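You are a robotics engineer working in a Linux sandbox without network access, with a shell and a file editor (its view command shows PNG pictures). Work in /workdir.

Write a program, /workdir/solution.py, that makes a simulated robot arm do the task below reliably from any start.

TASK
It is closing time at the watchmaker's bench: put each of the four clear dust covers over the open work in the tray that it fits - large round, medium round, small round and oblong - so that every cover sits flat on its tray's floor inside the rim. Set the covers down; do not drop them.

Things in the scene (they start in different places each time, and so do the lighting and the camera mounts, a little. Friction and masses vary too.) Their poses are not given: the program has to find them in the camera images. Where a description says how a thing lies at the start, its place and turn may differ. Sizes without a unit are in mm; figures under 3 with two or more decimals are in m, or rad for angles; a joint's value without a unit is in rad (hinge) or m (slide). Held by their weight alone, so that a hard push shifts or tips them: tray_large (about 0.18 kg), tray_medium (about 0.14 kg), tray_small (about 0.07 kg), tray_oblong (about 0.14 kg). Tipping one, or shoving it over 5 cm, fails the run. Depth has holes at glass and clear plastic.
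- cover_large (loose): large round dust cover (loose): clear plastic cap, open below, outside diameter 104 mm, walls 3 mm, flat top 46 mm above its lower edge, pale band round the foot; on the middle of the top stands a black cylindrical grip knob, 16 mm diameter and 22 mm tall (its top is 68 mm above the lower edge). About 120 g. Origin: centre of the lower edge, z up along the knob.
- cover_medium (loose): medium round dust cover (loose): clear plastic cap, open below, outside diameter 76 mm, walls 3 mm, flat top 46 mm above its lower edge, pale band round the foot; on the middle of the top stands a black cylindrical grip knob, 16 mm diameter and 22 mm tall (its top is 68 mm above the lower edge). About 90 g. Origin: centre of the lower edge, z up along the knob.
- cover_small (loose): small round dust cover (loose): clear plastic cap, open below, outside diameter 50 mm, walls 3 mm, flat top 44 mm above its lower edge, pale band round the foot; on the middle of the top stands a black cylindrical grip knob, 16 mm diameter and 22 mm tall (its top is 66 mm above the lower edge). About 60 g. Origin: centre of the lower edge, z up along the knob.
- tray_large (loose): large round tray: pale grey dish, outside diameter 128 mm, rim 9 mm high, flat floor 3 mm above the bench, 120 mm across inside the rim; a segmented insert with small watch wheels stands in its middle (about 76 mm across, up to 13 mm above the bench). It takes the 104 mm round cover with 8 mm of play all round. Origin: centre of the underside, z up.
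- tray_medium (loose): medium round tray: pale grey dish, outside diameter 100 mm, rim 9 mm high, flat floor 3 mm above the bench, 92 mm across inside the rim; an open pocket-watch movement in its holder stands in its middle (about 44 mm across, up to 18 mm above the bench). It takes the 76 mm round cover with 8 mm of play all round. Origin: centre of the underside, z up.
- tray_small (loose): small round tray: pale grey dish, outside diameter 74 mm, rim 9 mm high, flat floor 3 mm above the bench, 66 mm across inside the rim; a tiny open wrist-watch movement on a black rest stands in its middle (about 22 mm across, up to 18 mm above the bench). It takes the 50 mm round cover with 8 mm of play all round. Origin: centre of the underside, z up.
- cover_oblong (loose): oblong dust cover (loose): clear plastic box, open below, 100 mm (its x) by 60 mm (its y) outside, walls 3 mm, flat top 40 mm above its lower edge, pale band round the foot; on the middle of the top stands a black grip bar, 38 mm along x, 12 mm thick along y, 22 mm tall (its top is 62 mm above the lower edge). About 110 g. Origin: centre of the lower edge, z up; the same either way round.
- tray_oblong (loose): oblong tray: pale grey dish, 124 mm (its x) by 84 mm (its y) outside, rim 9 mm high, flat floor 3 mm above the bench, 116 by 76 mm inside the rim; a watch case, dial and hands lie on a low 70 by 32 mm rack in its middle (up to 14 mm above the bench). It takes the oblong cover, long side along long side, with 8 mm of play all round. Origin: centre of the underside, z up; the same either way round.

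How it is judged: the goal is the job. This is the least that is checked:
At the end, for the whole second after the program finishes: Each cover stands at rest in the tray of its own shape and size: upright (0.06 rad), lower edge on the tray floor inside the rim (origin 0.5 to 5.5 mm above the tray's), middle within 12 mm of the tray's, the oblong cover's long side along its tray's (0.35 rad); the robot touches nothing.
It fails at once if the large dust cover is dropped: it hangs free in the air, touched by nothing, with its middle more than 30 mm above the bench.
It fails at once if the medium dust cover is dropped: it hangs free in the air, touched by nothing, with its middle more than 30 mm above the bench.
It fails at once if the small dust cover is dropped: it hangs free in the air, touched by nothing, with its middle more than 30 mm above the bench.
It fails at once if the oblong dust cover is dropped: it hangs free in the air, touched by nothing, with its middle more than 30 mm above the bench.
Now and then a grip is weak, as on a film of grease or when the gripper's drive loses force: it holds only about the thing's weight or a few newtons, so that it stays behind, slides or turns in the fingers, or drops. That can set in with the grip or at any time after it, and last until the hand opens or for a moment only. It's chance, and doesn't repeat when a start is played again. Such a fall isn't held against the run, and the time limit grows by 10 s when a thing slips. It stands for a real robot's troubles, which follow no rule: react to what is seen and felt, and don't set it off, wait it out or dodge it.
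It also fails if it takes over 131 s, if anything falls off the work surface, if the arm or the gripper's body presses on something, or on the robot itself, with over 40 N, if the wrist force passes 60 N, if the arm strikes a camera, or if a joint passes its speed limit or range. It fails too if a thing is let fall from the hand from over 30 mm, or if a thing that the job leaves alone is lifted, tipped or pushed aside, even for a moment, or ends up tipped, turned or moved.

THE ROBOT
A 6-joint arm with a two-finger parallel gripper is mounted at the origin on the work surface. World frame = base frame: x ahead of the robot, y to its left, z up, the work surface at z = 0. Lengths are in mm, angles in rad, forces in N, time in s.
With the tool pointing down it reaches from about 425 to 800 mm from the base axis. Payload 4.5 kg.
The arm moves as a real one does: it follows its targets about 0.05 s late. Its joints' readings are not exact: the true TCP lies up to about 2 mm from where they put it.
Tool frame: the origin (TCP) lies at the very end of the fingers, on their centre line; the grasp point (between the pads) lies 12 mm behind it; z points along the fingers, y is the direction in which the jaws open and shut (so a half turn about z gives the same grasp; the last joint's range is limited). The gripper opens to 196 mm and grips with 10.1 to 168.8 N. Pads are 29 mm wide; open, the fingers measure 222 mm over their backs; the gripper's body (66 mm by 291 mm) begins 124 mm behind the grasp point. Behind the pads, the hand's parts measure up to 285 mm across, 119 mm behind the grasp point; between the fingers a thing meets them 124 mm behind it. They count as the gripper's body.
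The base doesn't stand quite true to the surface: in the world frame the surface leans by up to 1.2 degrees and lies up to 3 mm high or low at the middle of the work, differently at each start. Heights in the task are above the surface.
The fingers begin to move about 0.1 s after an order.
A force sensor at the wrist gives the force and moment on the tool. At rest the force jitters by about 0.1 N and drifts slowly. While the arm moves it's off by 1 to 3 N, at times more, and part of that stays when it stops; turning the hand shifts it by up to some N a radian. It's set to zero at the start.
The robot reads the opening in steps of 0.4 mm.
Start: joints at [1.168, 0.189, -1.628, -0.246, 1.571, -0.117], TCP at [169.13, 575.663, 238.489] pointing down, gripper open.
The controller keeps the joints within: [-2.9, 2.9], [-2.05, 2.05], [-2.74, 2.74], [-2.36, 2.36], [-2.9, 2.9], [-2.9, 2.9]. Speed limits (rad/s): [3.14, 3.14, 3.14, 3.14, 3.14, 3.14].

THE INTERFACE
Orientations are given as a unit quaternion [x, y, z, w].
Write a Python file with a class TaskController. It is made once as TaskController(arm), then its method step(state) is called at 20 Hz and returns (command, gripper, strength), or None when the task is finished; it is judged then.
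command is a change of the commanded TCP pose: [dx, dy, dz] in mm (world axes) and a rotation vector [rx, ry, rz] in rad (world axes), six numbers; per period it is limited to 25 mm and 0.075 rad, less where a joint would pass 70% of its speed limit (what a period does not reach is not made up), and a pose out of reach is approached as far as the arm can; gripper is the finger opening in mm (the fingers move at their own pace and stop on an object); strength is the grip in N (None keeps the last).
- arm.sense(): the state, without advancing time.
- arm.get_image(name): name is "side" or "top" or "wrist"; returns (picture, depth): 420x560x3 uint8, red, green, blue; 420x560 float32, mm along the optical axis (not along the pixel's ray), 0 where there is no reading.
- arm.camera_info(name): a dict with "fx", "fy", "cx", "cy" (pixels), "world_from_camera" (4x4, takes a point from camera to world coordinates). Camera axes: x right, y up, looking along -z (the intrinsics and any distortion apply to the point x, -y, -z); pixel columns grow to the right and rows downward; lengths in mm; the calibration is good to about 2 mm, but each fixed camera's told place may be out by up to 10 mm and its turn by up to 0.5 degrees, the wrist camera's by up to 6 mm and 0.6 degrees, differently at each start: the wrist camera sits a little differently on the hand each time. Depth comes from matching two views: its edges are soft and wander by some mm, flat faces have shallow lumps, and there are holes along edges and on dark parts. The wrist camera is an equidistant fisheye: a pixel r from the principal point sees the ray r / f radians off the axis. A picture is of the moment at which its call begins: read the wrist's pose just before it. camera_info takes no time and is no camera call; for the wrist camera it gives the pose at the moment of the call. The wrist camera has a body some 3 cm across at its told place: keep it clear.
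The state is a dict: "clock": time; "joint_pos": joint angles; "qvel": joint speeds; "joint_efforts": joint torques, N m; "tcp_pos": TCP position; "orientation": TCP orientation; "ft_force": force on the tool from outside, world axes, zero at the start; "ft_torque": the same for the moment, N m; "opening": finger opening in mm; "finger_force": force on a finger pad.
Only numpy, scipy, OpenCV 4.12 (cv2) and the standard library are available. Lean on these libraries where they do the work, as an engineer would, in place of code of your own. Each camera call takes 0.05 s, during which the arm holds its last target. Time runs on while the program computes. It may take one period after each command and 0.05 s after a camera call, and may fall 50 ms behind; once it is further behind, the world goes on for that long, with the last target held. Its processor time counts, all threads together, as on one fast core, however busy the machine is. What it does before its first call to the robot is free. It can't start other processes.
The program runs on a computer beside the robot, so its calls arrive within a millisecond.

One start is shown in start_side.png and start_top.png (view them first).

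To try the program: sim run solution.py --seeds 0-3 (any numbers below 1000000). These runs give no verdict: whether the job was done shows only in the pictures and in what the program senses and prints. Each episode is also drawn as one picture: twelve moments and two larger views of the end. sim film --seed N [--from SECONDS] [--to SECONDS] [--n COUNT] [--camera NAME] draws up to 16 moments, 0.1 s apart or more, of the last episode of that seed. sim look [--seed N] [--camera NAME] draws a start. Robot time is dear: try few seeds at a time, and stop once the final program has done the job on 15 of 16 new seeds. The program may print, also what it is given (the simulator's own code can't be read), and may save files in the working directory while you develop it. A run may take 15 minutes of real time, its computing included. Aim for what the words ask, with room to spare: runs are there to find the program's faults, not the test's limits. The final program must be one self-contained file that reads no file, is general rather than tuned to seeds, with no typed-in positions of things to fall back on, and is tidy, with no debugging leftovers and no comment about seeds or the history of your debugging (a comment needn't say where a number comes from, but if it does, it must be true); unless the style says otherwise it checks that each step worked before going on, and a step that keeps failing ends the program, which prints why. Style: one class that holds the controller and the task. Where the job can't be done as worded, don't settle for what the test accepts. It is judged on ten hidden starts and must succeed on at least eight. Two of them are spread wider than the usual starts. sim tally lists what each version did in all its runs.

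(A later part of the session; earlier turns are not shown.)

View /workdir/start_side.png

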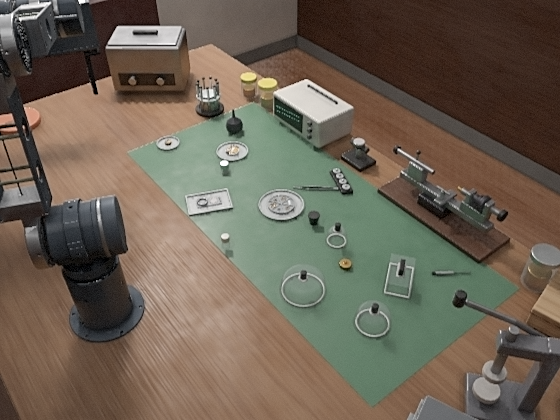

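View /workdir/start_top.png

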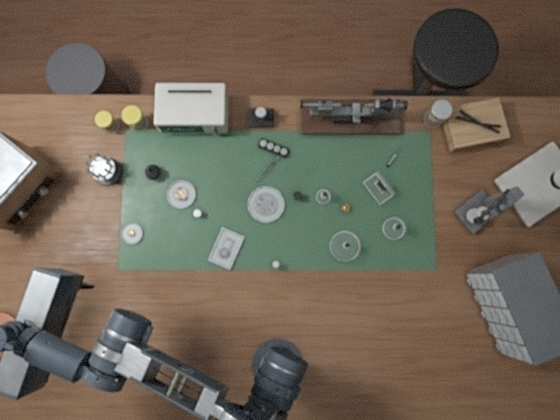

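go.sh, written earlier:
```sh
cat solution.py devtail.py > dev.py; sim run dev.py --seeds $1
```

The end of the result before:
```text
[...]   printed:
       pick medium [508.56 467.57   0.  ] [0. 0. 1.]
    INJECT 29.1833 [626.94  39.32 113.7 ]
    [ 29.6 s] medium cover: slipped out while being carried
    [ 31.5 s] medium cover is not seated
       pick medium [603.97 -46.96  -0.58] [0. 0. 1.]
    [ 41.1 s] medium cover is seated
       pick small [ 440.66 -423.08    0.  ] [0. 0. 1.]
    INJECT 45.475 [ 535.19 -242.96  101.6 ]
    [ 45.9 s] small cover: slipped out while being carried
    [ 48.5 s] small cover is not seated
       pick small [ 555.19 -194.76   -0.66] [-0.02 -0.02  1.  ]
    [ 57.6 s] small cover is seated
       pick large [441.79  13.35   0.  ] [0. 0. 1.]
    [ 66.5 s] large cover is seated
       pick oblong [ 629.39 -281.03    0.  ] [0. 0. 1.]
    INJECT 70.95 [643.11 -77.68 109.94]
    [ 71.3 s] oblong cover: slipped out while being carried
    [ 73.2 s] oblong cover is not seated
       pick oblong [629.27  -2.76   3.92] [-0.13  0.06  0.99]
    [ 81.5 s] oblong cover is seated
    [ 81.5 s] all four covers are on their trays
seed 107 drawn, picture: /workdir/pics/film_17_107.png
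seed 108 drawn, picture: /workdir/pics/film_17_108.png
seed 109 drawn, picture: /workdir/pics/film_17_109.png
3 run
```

```bash
cd /workdir; md5sum solution.py; sim run solution.py --seeds 200-207 | cut -c1-170 | tee f1.txt
```

```text
e4f0171c68a5d4d56eec9312ed08bf3a  solution.py
seed 200: ran (72.02 s, 2.17 s of it while the program computed)
  peaks (forces smoothed over 0.04 s; joint_speed as a share of its limit): {'wrist_N': 10.35, 'joint_speed': 0.45}
  printed:
    [ 33.6 s] large cover is seated
    [ 40.0 s] small cover: the grip was poor, so it was set down to be gripped again
    [ 41.6 s] small cover is not seated
    [ 52.0 s] small cover is seated
    [ 60.7 s] medium cover is seated
    [ 70.5 s] oblong cover is seated
    [ 70.5 s] all four covers are on their trays
seed 201: ran (65.47 s, 1.92 s of it while the program computed)
  peaks (forces smoothed over 0.04 s; joint_speed as a share of its limit): {'wrist_N': 10.06, 'joint_speed': 0.44}
  printed:
    [ 33.6 s] large cover is seated
    [ 42.0 s] medium cover is seated
    [ 54.5 s] oblong cover is seated
    [ 64.0 s] small cover is seated
    [ 64.0 s] all four covers are on their trays
seed 202: ran (66.91 s, 2.01 s of it while the program computed)
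  peaks (forces smoothed over 0.04 s; joint_speed as a share of its limit): {'wrist_N': 9.52, 'joint_speed': 0.44}
  printed:
    [ 33.7 s] small cover is seated
    [ 43.3 s] medium cover is seated
    [ 52.7 s] oblong cover is seated
    [ 65.4 s] large cover is seated
    [ 65.4 s] all four covers are on their trays
seed 203: ran (65.13 s, 2.12 s of it while the program computed)
  peaks (forces smoothed over 0.04 s; joint_speed as a share of its limit): {'wrist_N': 11.58, 'joint_speed': 0.44}
  printed:
    [ 33.1 s] medium cover is seated
    [ 42.1 s] small cover is seated
    [ 51.6 s] large cover is seated
    [ 63.7 s] oblong cover is seated
    [ 63.7 s] all four covers are on their trays
seed 204: ran (66.79 s, 2.04 s of it while the program computed)
  peaks (forces smoothed over 0.04 s; joint_speed as a share of its limit): {'wrist_N': 19.7, 'joint_speed': 0.44}
  printed:
    [ 33.3 s] large cover is seated
    [ 43.0 s] oblong cover is seated
    [ 55.5 s] small cover is seated
    [ 65.4 s] medium cover is seated
    [ 65.4 s] all four covers are on their trays
seed 205: ran (75.53 s, 2.12 s of it while the program computed)
  peaks (forces smoothed over 0.04 s; joint_speed as a share of its limit): {'wrist_N': 9.5, 'joint_speed': 0.45}
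  printed:
    [ 32.6 s] medium cover is seated
    [ 39.1 s] oblong cover: the grip was poor, so it was set down to be gripped again
    [ 41.0 s] oblong cover is not seated
    [ 49.3 s] oblong cover is seated
    [ 61.8 s] small cover is seated
    [ 74.1 s] large cover is seated
    [ 74.1 s] all four covers are on their trays
seed 206: ran (77.0 s, 2.25 s of it while the program computed)
  peaks (forces smoothed over 0.04 s; joint_speed as a share of its limit): {'wrist_N': 13.71, 'joint_speed': 0.44}
  printed:
    [ 24.7 s] oblong cover: slipped out while being lifted
    [ 26.3 s] oblong cover is not seated
    [ 36.7 s] oblong cover is not seated
    [ 42.9 s] oblong cover is seated
    [ 55.6 s] medium cover is seated
    [ 64.6 s] large cover is seated
    [ 75.6 s] small cover is seated
    [ 75.6 s] all four covers are on their trays
seed 207: ran (63.88 s, 1.97 s of it while the program computed)
  peaks (forces smoothed over 0.04 s; joint_speed as a share of its limit): {'wrist_N': 9.18, 'joint_speed': 0.44}
  printed:
    [ 32.6 s] oblong cover is seated
    [ 43.6 s] medium cover is seated
    [ 53.9 s] small cover is seated
    [ 62.4 s] large cover is seated
    [ 62.4 s] all four covers are on their trays
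seed 200 drawn, picture: /workdir/pics/film_25_200.png
seed 201 drawn, picture: /workdir/pics/film_25_201.png
seed 202 drawn, picture: /workdir/pics/film_25_202.png
seed 203 drawn, picture: /workdir/pics/film_25_203.png
seed 204 drawn, picture: /workdir/pics/film_25_204.png
seed 205 drawn, picture: /workdir/pics/film_25_205.png
seed 206 drawn, picture: /workdir/pics/film_25_206.png
seed 207 drawn, picture: /workdir/pics/film_25_207.png
8 run
```

```bash
cd /workdir; sim film --seed 206 --from 27.5 --to 43 --n 16 --camera wrist
```

```text
picture: /workdir/pics/part_1_206.png
```

View /workdir/pics/part_1_206.png

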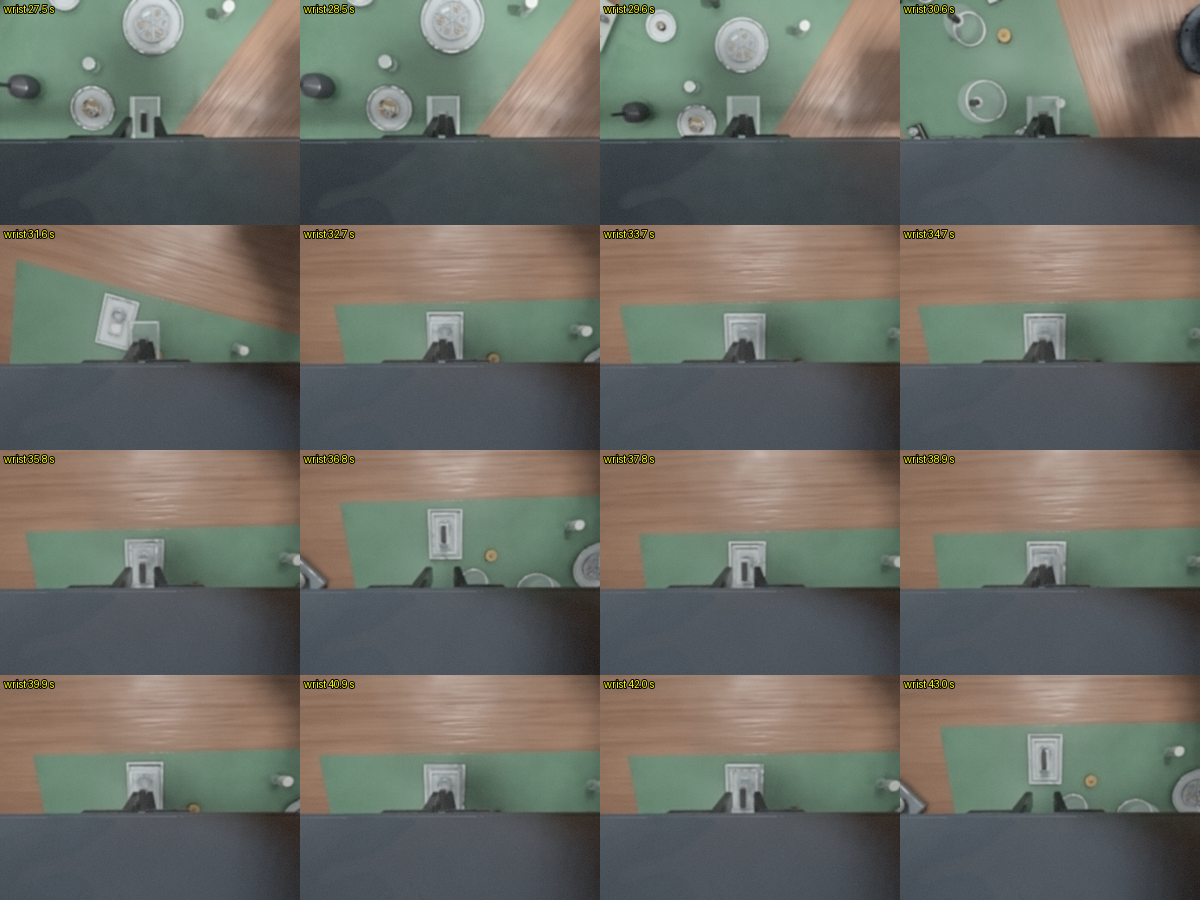

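```bash
cd /workdir; cat > diag.py <<'E'

np.set_printoptions(precision=3, suppress=True)
Base = TaskController
class TaskController(Base):
    def inspect(s, name):
        yield from Base.inspect(s, name)
        o = np.linalg.inv(s.trays[name]) @ s.covers[name]; print('   ', name, o[:3,3], o[:3,2], o[1,0])
        if name == 'oblong' and np.hypot(*o[:2,3]) < 15:
            for k in range(5):
                yield from s.must_move(s.pose + [3*(-1)**k*k, 2*k*(-1)**(k//2), 0, 0, 0, 0])
                v = yield from s.look()
                for f in s.find_covers(v, False):
                    if f.name == name: o = np.linalg.inv(s.trays[name]) @ f.frame; print('      again', o[:3,3], o[:3,2], o[1,0])
            raise RuntimeError('diagnostic over')
E
cat solution.py diag.py > dev.py; sim run dev.py --seeds 206
```

```text
seed 206: ran (35.6 s, 1.55 s of it while the program computed)
  peaks (forces smoothed over 0.04 s; joint_speed as a share of its limit): {'wrist_N': 13.82, 'joint_speed': 0.44}
  printed:
        oblong [ 0.445 -1.101  2.686] [0.    0.012 1.   ] 0.0032131693022244704
          again [ 0.363 -1.075  2.698] [-0.003  0.01   1.   ] -0.00048357980225469875
          again [ 0.217 -1.276  2.725] [0.003 0.016 1.   ] 0.0015827414743796136
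          again [ 0.956 -1.107  2.697] [-0.014  0.012  1.   ] -0.0008028033786293096
          again [ 0.339 -2.359  2.711] [-0.003  0.04   0.999] 0.0019292641792772764
          again [ 0.558 -1.391  2.683] [-0.007  0.017  1.   ] 0.0013672612652736423
    [ 34.2 s] giving up: diagnostic over
seed 206 drawn, picture: /workdir/pics/film_26_206.png
1 run
```

```bash
cd /workdir; md5sum solution.py; sim run solution.py --seeds 208-215 | cut -c1-170 | tee f2.txt
```

```text
e4f0171c68a5d4d56eec9312ed08bf3a  solution.py
seed 208: ran (73.38 s, 1.98 s of it while the program computed)
  peaks (forces smoothed over 0.04 s; joint_speed as a share of its limit): {'wrist_N': 13.79, 'joint_speed': 0.44}
  printed:
    [ 36.9 s] medium cover is seated
    [ 47.6 s] large cover is seated
    [ 59.6 s] small cover is seated
    [ 71.9 s] oblong cover is seated
    [ 71.9 s] all four covers are on their trays
seed 209: ran (70.06 s, 2.11 s of it while the program computed)
  peaks (forces smoothed over 0.04 s; joint_speed as a share of its limit): {'wrist_N': 16.14, 'joint_speed': 0.44}
  printed:
    [ 35.3 s] small cover is seated
    [ 45.8 s] oblong cover is seated
    [ 56.6 s] medium cover is seated
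    [ 68.6 s] large cover is seated
    [ 68.6 s] all four covers are on their trays
seed 210: ran (66.27 s, 2.07 s of it while the program computed)
  peaks (forces smoothed over 0.04 s; joint_speed as a share of its limit): {'wrist_N': 13.02, 'joint_speed': 0.44}
  printed:
    [ 33.4 s] medium cover is seated
    [ 44.8 s] large cover is seated
    [ 54.7 s] small cover is seated
    [ 64.8 s] oblong cover is seated
    [ 64.8 s] all four covers are on their trays
seed 211: ran (65.91 s, 1.91 s of it while the program computed)
  peaks (forces smoothed over 0.04 s; joint_speed as a share of its limit): {'wrist_N': 13.38, 'joint_speed': 0.44}
  printed:
    [ 33.8 s] small cover is seated
    [ 43.5 s] oblong cover is seated
    [ 54.7 s] medium cover is seated
    [ 64.5 s] large cover is seated
    [ 64.5 s] all four covers are on their trays
seed 212: ran (70.15 s, 2.3 s of it while the program computed)
  peaks (forces smoothed over 0.04 s; joint_speed as a share of its limit): {'wrist_N': 11.61, 'joint_speed': 0.54}
  printed:
    [ 35.4 s] small cover is seated
    [ 44.9 s] large cover is seated
    [ 56.6 s] oblong cover is seated
    [ 68.7 s] medium cover is seated
    [ 68.7 s] all four covers are on their trays
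seed 213: ran (65.39 s, 2.24 s of it while the program computed)
  peaks (forces smoothed over 0.04 s; joint_speed as a share of its limit): {'wrist_N': 14.33, 'joint_speed': 0.44}
  printed:
    [ 32.9 s] oblong cover is seated
    [ 44.5 s] small cover is seated
    [ 53.1 s] large cover is seated
    [ 63.9 s] medium cover is seated
    [ 63.9 s] all four covers are on their trays
seed 214: ran (62.49 s, 1.99 s of it while the program computed)
  peaks (forces smoothed over 0.04 s; joint_speed as a share of its limit): {'wrist_N': 19.52, 'joint_speed': 0.46}
  printed:
    [ 31.8 s] small cover is seated
    [ 40.7 s] oblong cover is seated
    [ 53.0 s] medium cover is seated
    [ 61.1 s] large cover is seated
    [ 61.1 s] all four covers are on their trays
seed 215: ran (67.81 s, 2.26 s of it while the program computed)
  peaks (forces smoothed over 0.04 s; joint_speed as a share of its limit): {'wrist_N': 11.48, 'joint_speed': 0.44}
  printed:
    [ 34.8 s] oblong cover is seated
    [ 45.2 s] small cover is seated
    [ 55.4 s] medium cover is seated
    [ 66.2 s] large cover is seated
    [ 66.2 s] all four covers are on their trays
seed 208 drawn, picture: /workdir/pics/film_34_208.png
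seed 209 drawn, picture: /workdir/pics/film_34_209.png
seed 210 drawn, picture: /workdir/pics/film_34_210.png
seed 211 drawn, picture: /workdir/pics/film_34_211.png
seed 212 drawn, picture: /workdir/pics/film_34_212.png
seed 213 drawn, picture: /workdir/pics/film_34_213.png
seed 214 drawn, picture: /workdir/pics/film_34_214.png
seed 215 drawn, picture: /workdir/pics/film_34_215.png
8 run
```

```bash
cd /workdir; python3 -c "
import cv2,numpy as np
o=[]
for s in range(200,216):
    i=cv2.imread(f'pics/film_{25 if s<208 else 34}_{s}.png')[675:,600:][120:330,105:495]; i=cv2.resize(i,None,fx=1.6,fy=1.6,interpolation=cv2.INTER_CUBIC); cv2.putText(i,str(s),(5,25),0,.8,(0,255,255),2); o.append(i)
o+=[o[0]*0]*2
cv2.imwrite('m.png',np.vstack([np.hstack(o[k:k+3]) for k in range(0,18,3)]))
o=[cv2.imread(f'pics/film_{25 if s<208 else 34}_{s}.png')[675:975,75:525] for s in range(200,216)]
cv2.imwrite('m2.png',np.vstack([np.hstack(o[k:k+4]) for k in range(0,16,4)]))"; sim tally; grep -n -i -e seed -e debug -e 'note(' solution.py; sed -n '480,$p' solution.py | grep -n "def "|wc -l
```

View /workdir/m.png

View /workdir/m2.png

```text
version 1, probe.py: 1 runs, on seeds 5; peak wrist force 8 N, highest fall 0 mm, largest shift of a thing to be left alone 0 mm
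version 2, dev.py: 1 runs, on seeds 5; peak wrist force 35 N, highest fall 0 mm, largest shift of a thing to be left alone 0 mm
version 3, dev.py: 1 runs, on seeds 5; peak wrist force 9 N, highest fall 0 mm, largest shift of a thing to be left alone 0 mm
version 4, dev.py: 2 runs, on seeds 11,26; peak wrist force 14 N, highest fall 0 mm, largest shift of a thing to be left alone 0 mm
version 5, dev.py: 6 runs, on seeds 100-105; peak wrist force 18 N, highest fall 0 mm, largest shift of a thing to be left alone 0 mm
version 6, devdrop.py: 1 runs, on seeds 106; peak wrist force 14 N, highest fall 44 mm, largest shift of a thing to be left alone 0 mm
version 7, devdrop.py: 2 runs, on seeds 107-108; peak wrist force 19 N, highest fall 55 mm, largest shift of a thing to be left alone 2 mm
version 8, devdrop.py: 3 runs, on seeds 107-109; peak wrist force 10 N, highest fall 43 mm, largest shift of a thing to be left alone 66 mm
version 9, solution.py as it stands: 16 runs, on seeds 200-215; peak wrist force 20 N, highest fall 1 mm, largest shift of a thing to be left alone 0 mm
version 10, dev.py: 1 runs, on seeds 206; peak wrist force 14 N, highest fall 0 mm, largest shift of a thing to be left alone 0 mm
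33
```

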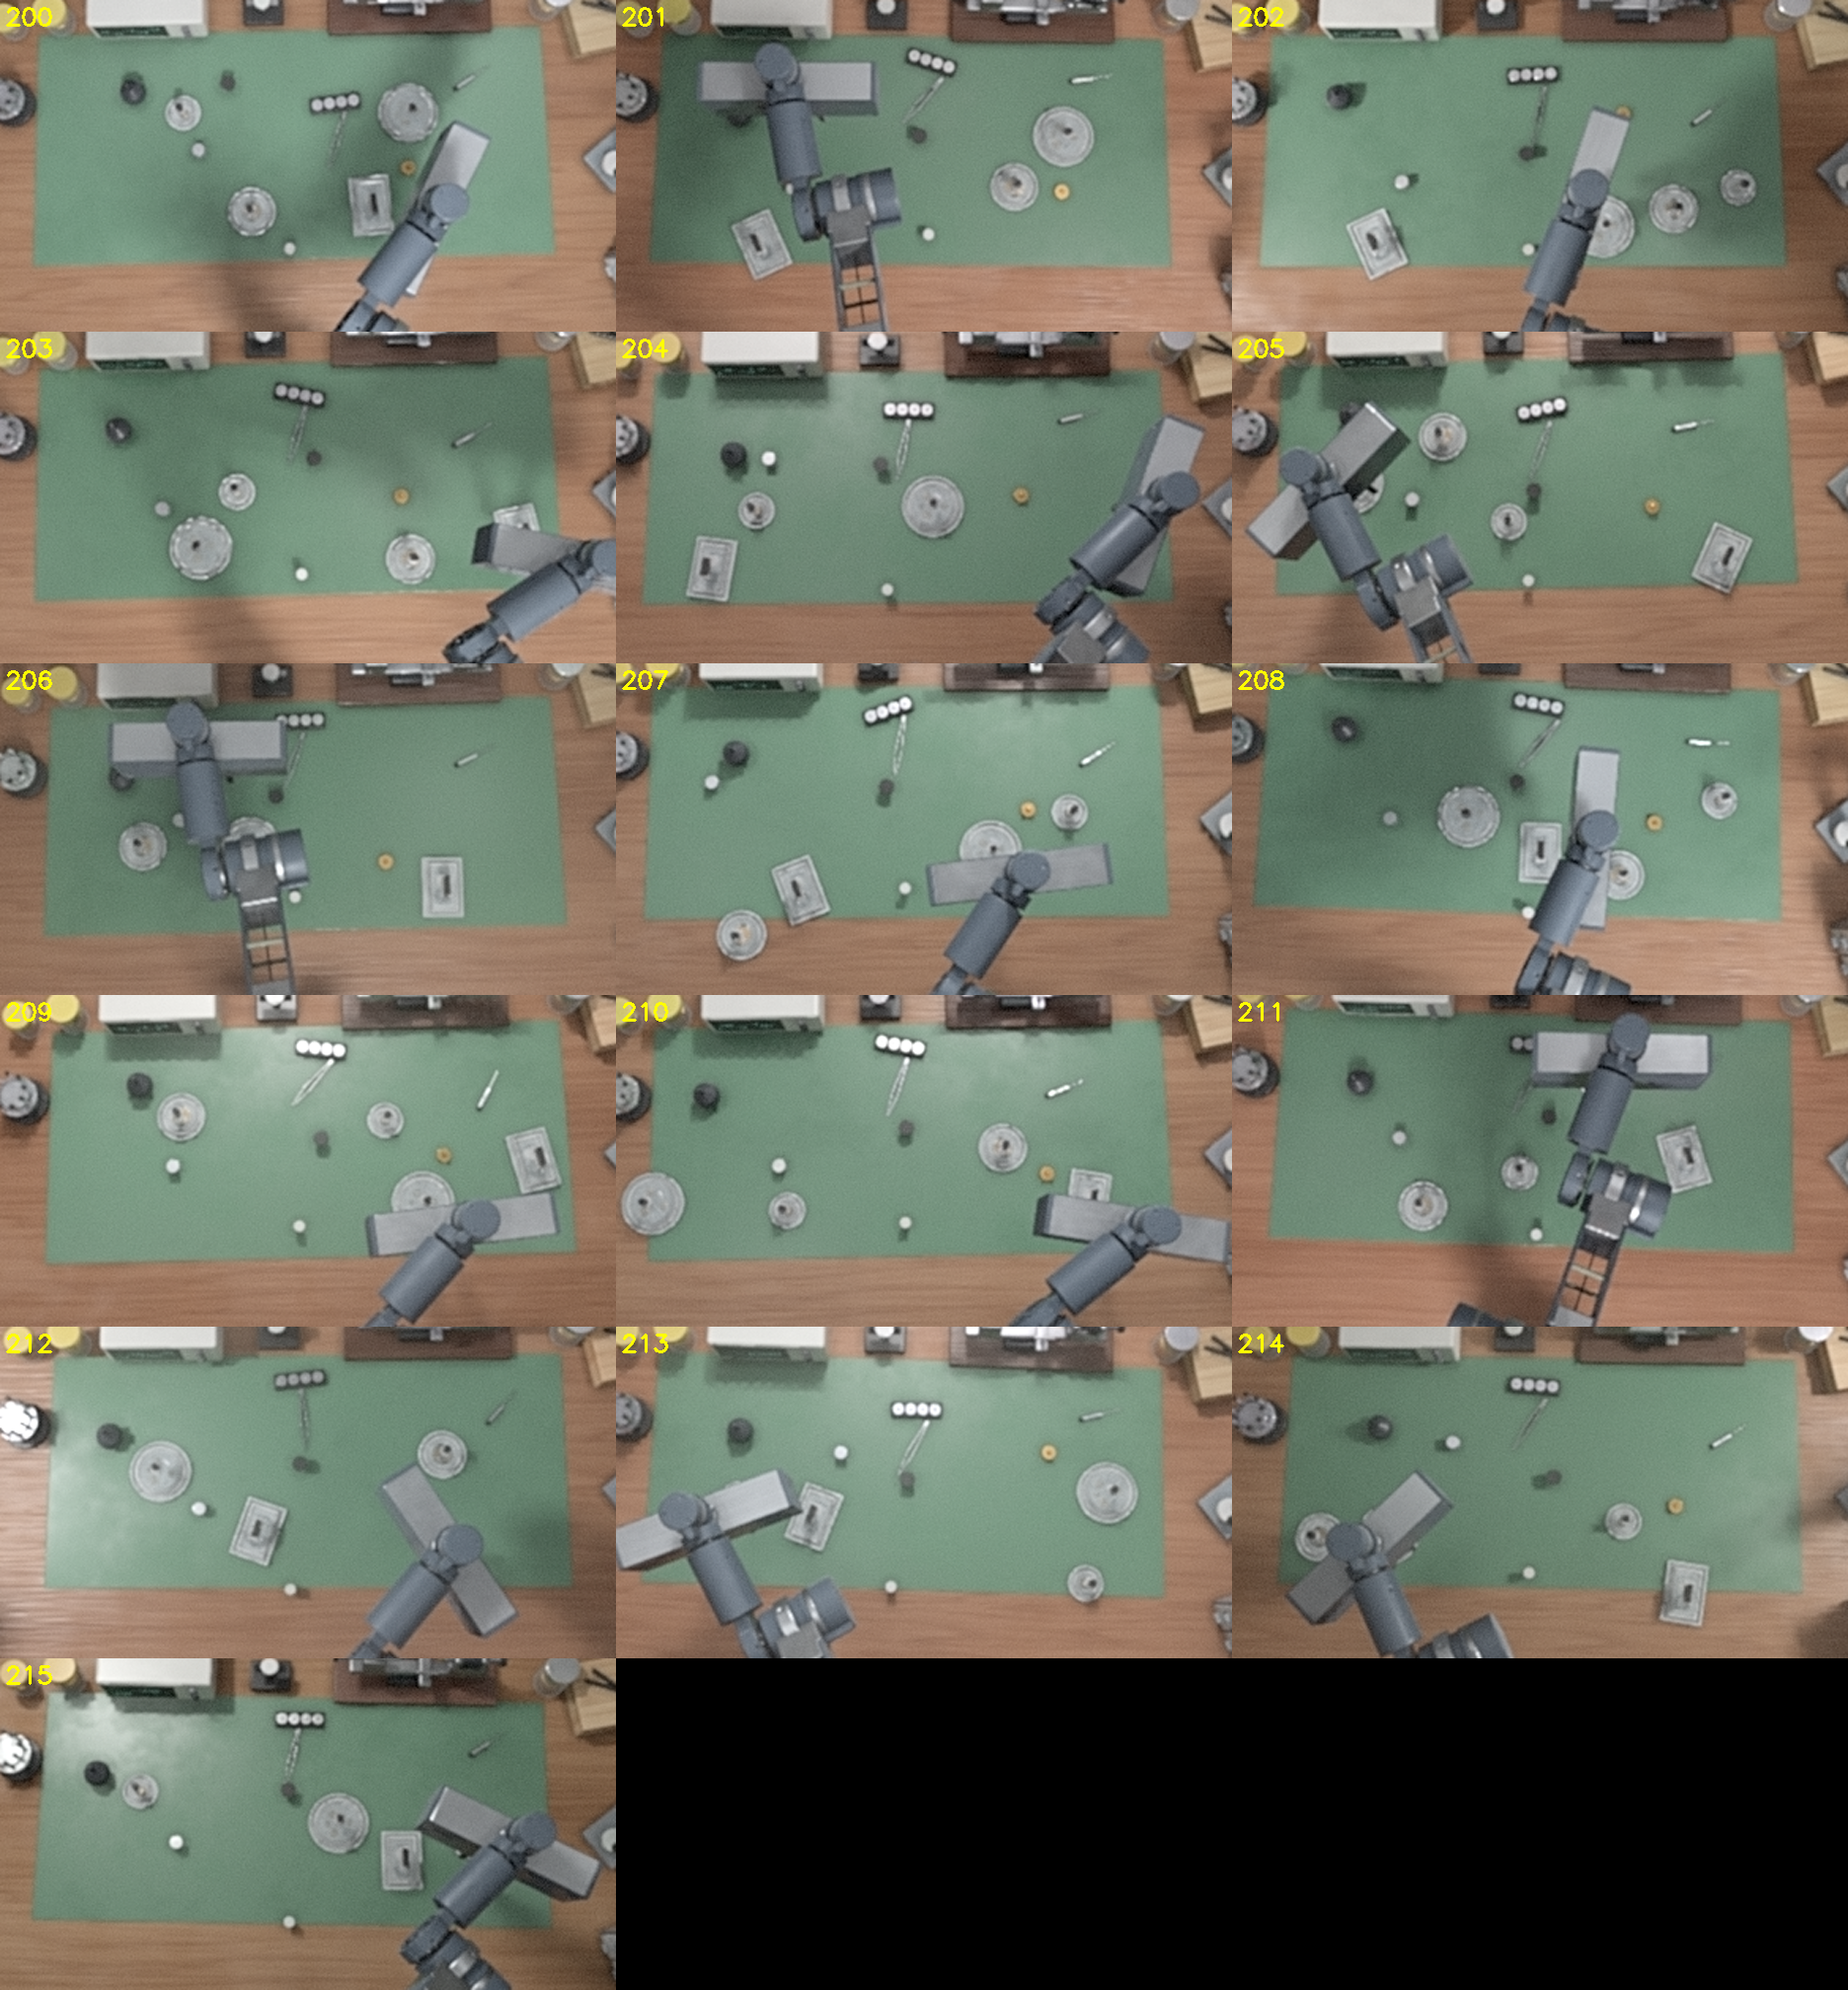

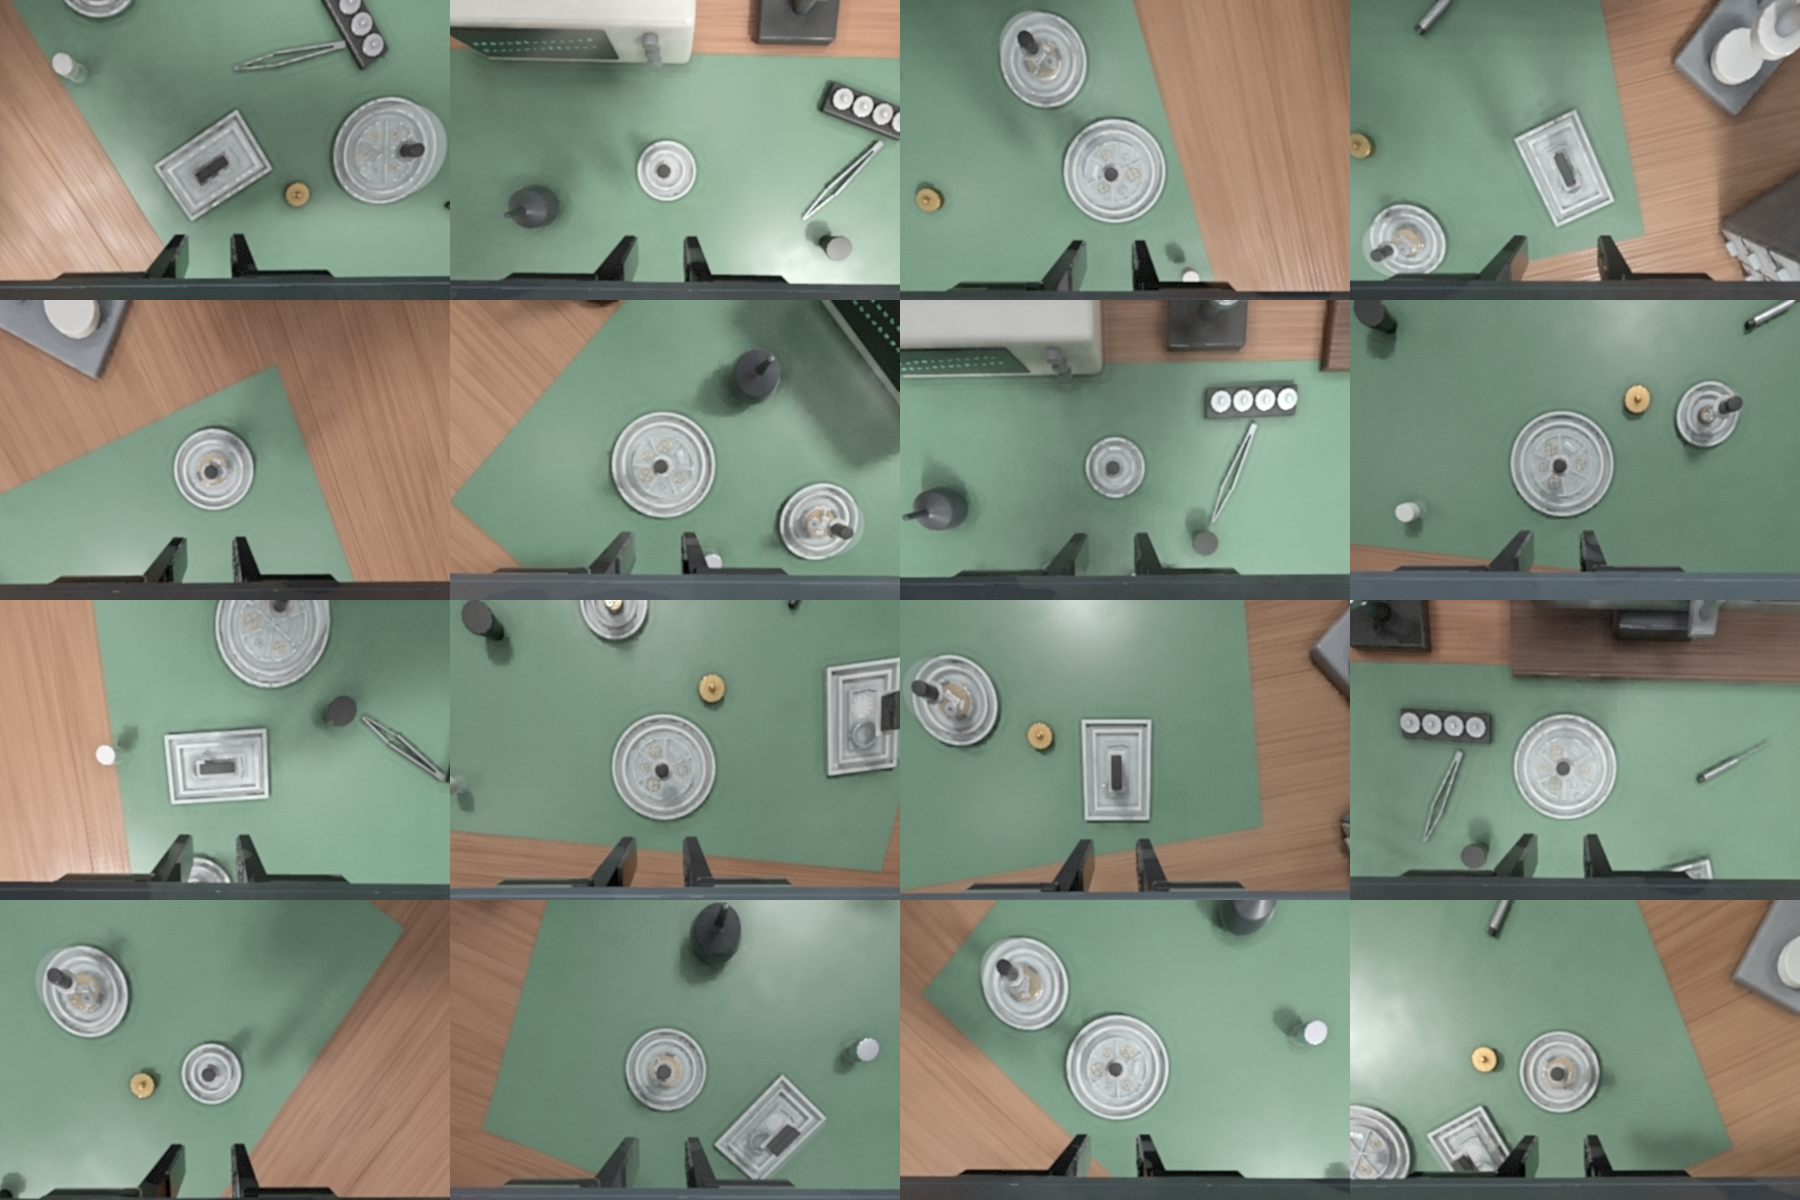

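```bash
cd /workdir; python3 - <<'E'
import pickle,glob,numpy as np
res=[]
for f in sorted(glob.glob('data/r*.pkl'))[1:]:
    tr=pickle.load(open(f,'rb'))['tr']; z=np.array([t[1][2] for t in tr]); F=np.array([t[0]['ft_force'][2] for t in tr]); zt=np.array([t[0]['tcp_pos'][2] for t in tr])
    c=np.r_[False,np.abs(np.diff(z)+.2)<1e-6]; i=0
    while i<len(c):
        j=i
        while j<len(c) and c[j]: j+=1
        if j-i>8 and tr[i][4]: res.append(((F[i:j-6]-F[i]).max(), F[j:j+2].min()-F[i], zt[j-1]-zt[j+1]))
        i=j+1
r=np.array(res);print(len(r));print('max rise before contact',np.sort(r[:,0])[-5:].round(2));print('least force at release',np.sort(r[:,1])[:5].round(2));print('travel after trigger',r[:,2].max().round(2))
E
rm -rf data dev.py devdrop.py diag.py inject.py devtail.py off*.py v*.py im.py tr.py probe.py go.sh looks.txt f1.txt f2.txt m.png m2.png __pycache__; md5sum solution.py; ls
```

```text
43
max rise before contact [0.39 0.4  0.42 0.53 1.73]
least force at release [1.94 2.49 2.59 2.76 2.79]
travel after trigger 0.15
e4f0171c68a5d4d56eec9312ed08bf3a  solution.py
pics
solution.py
start_side.png
start_top.png
```

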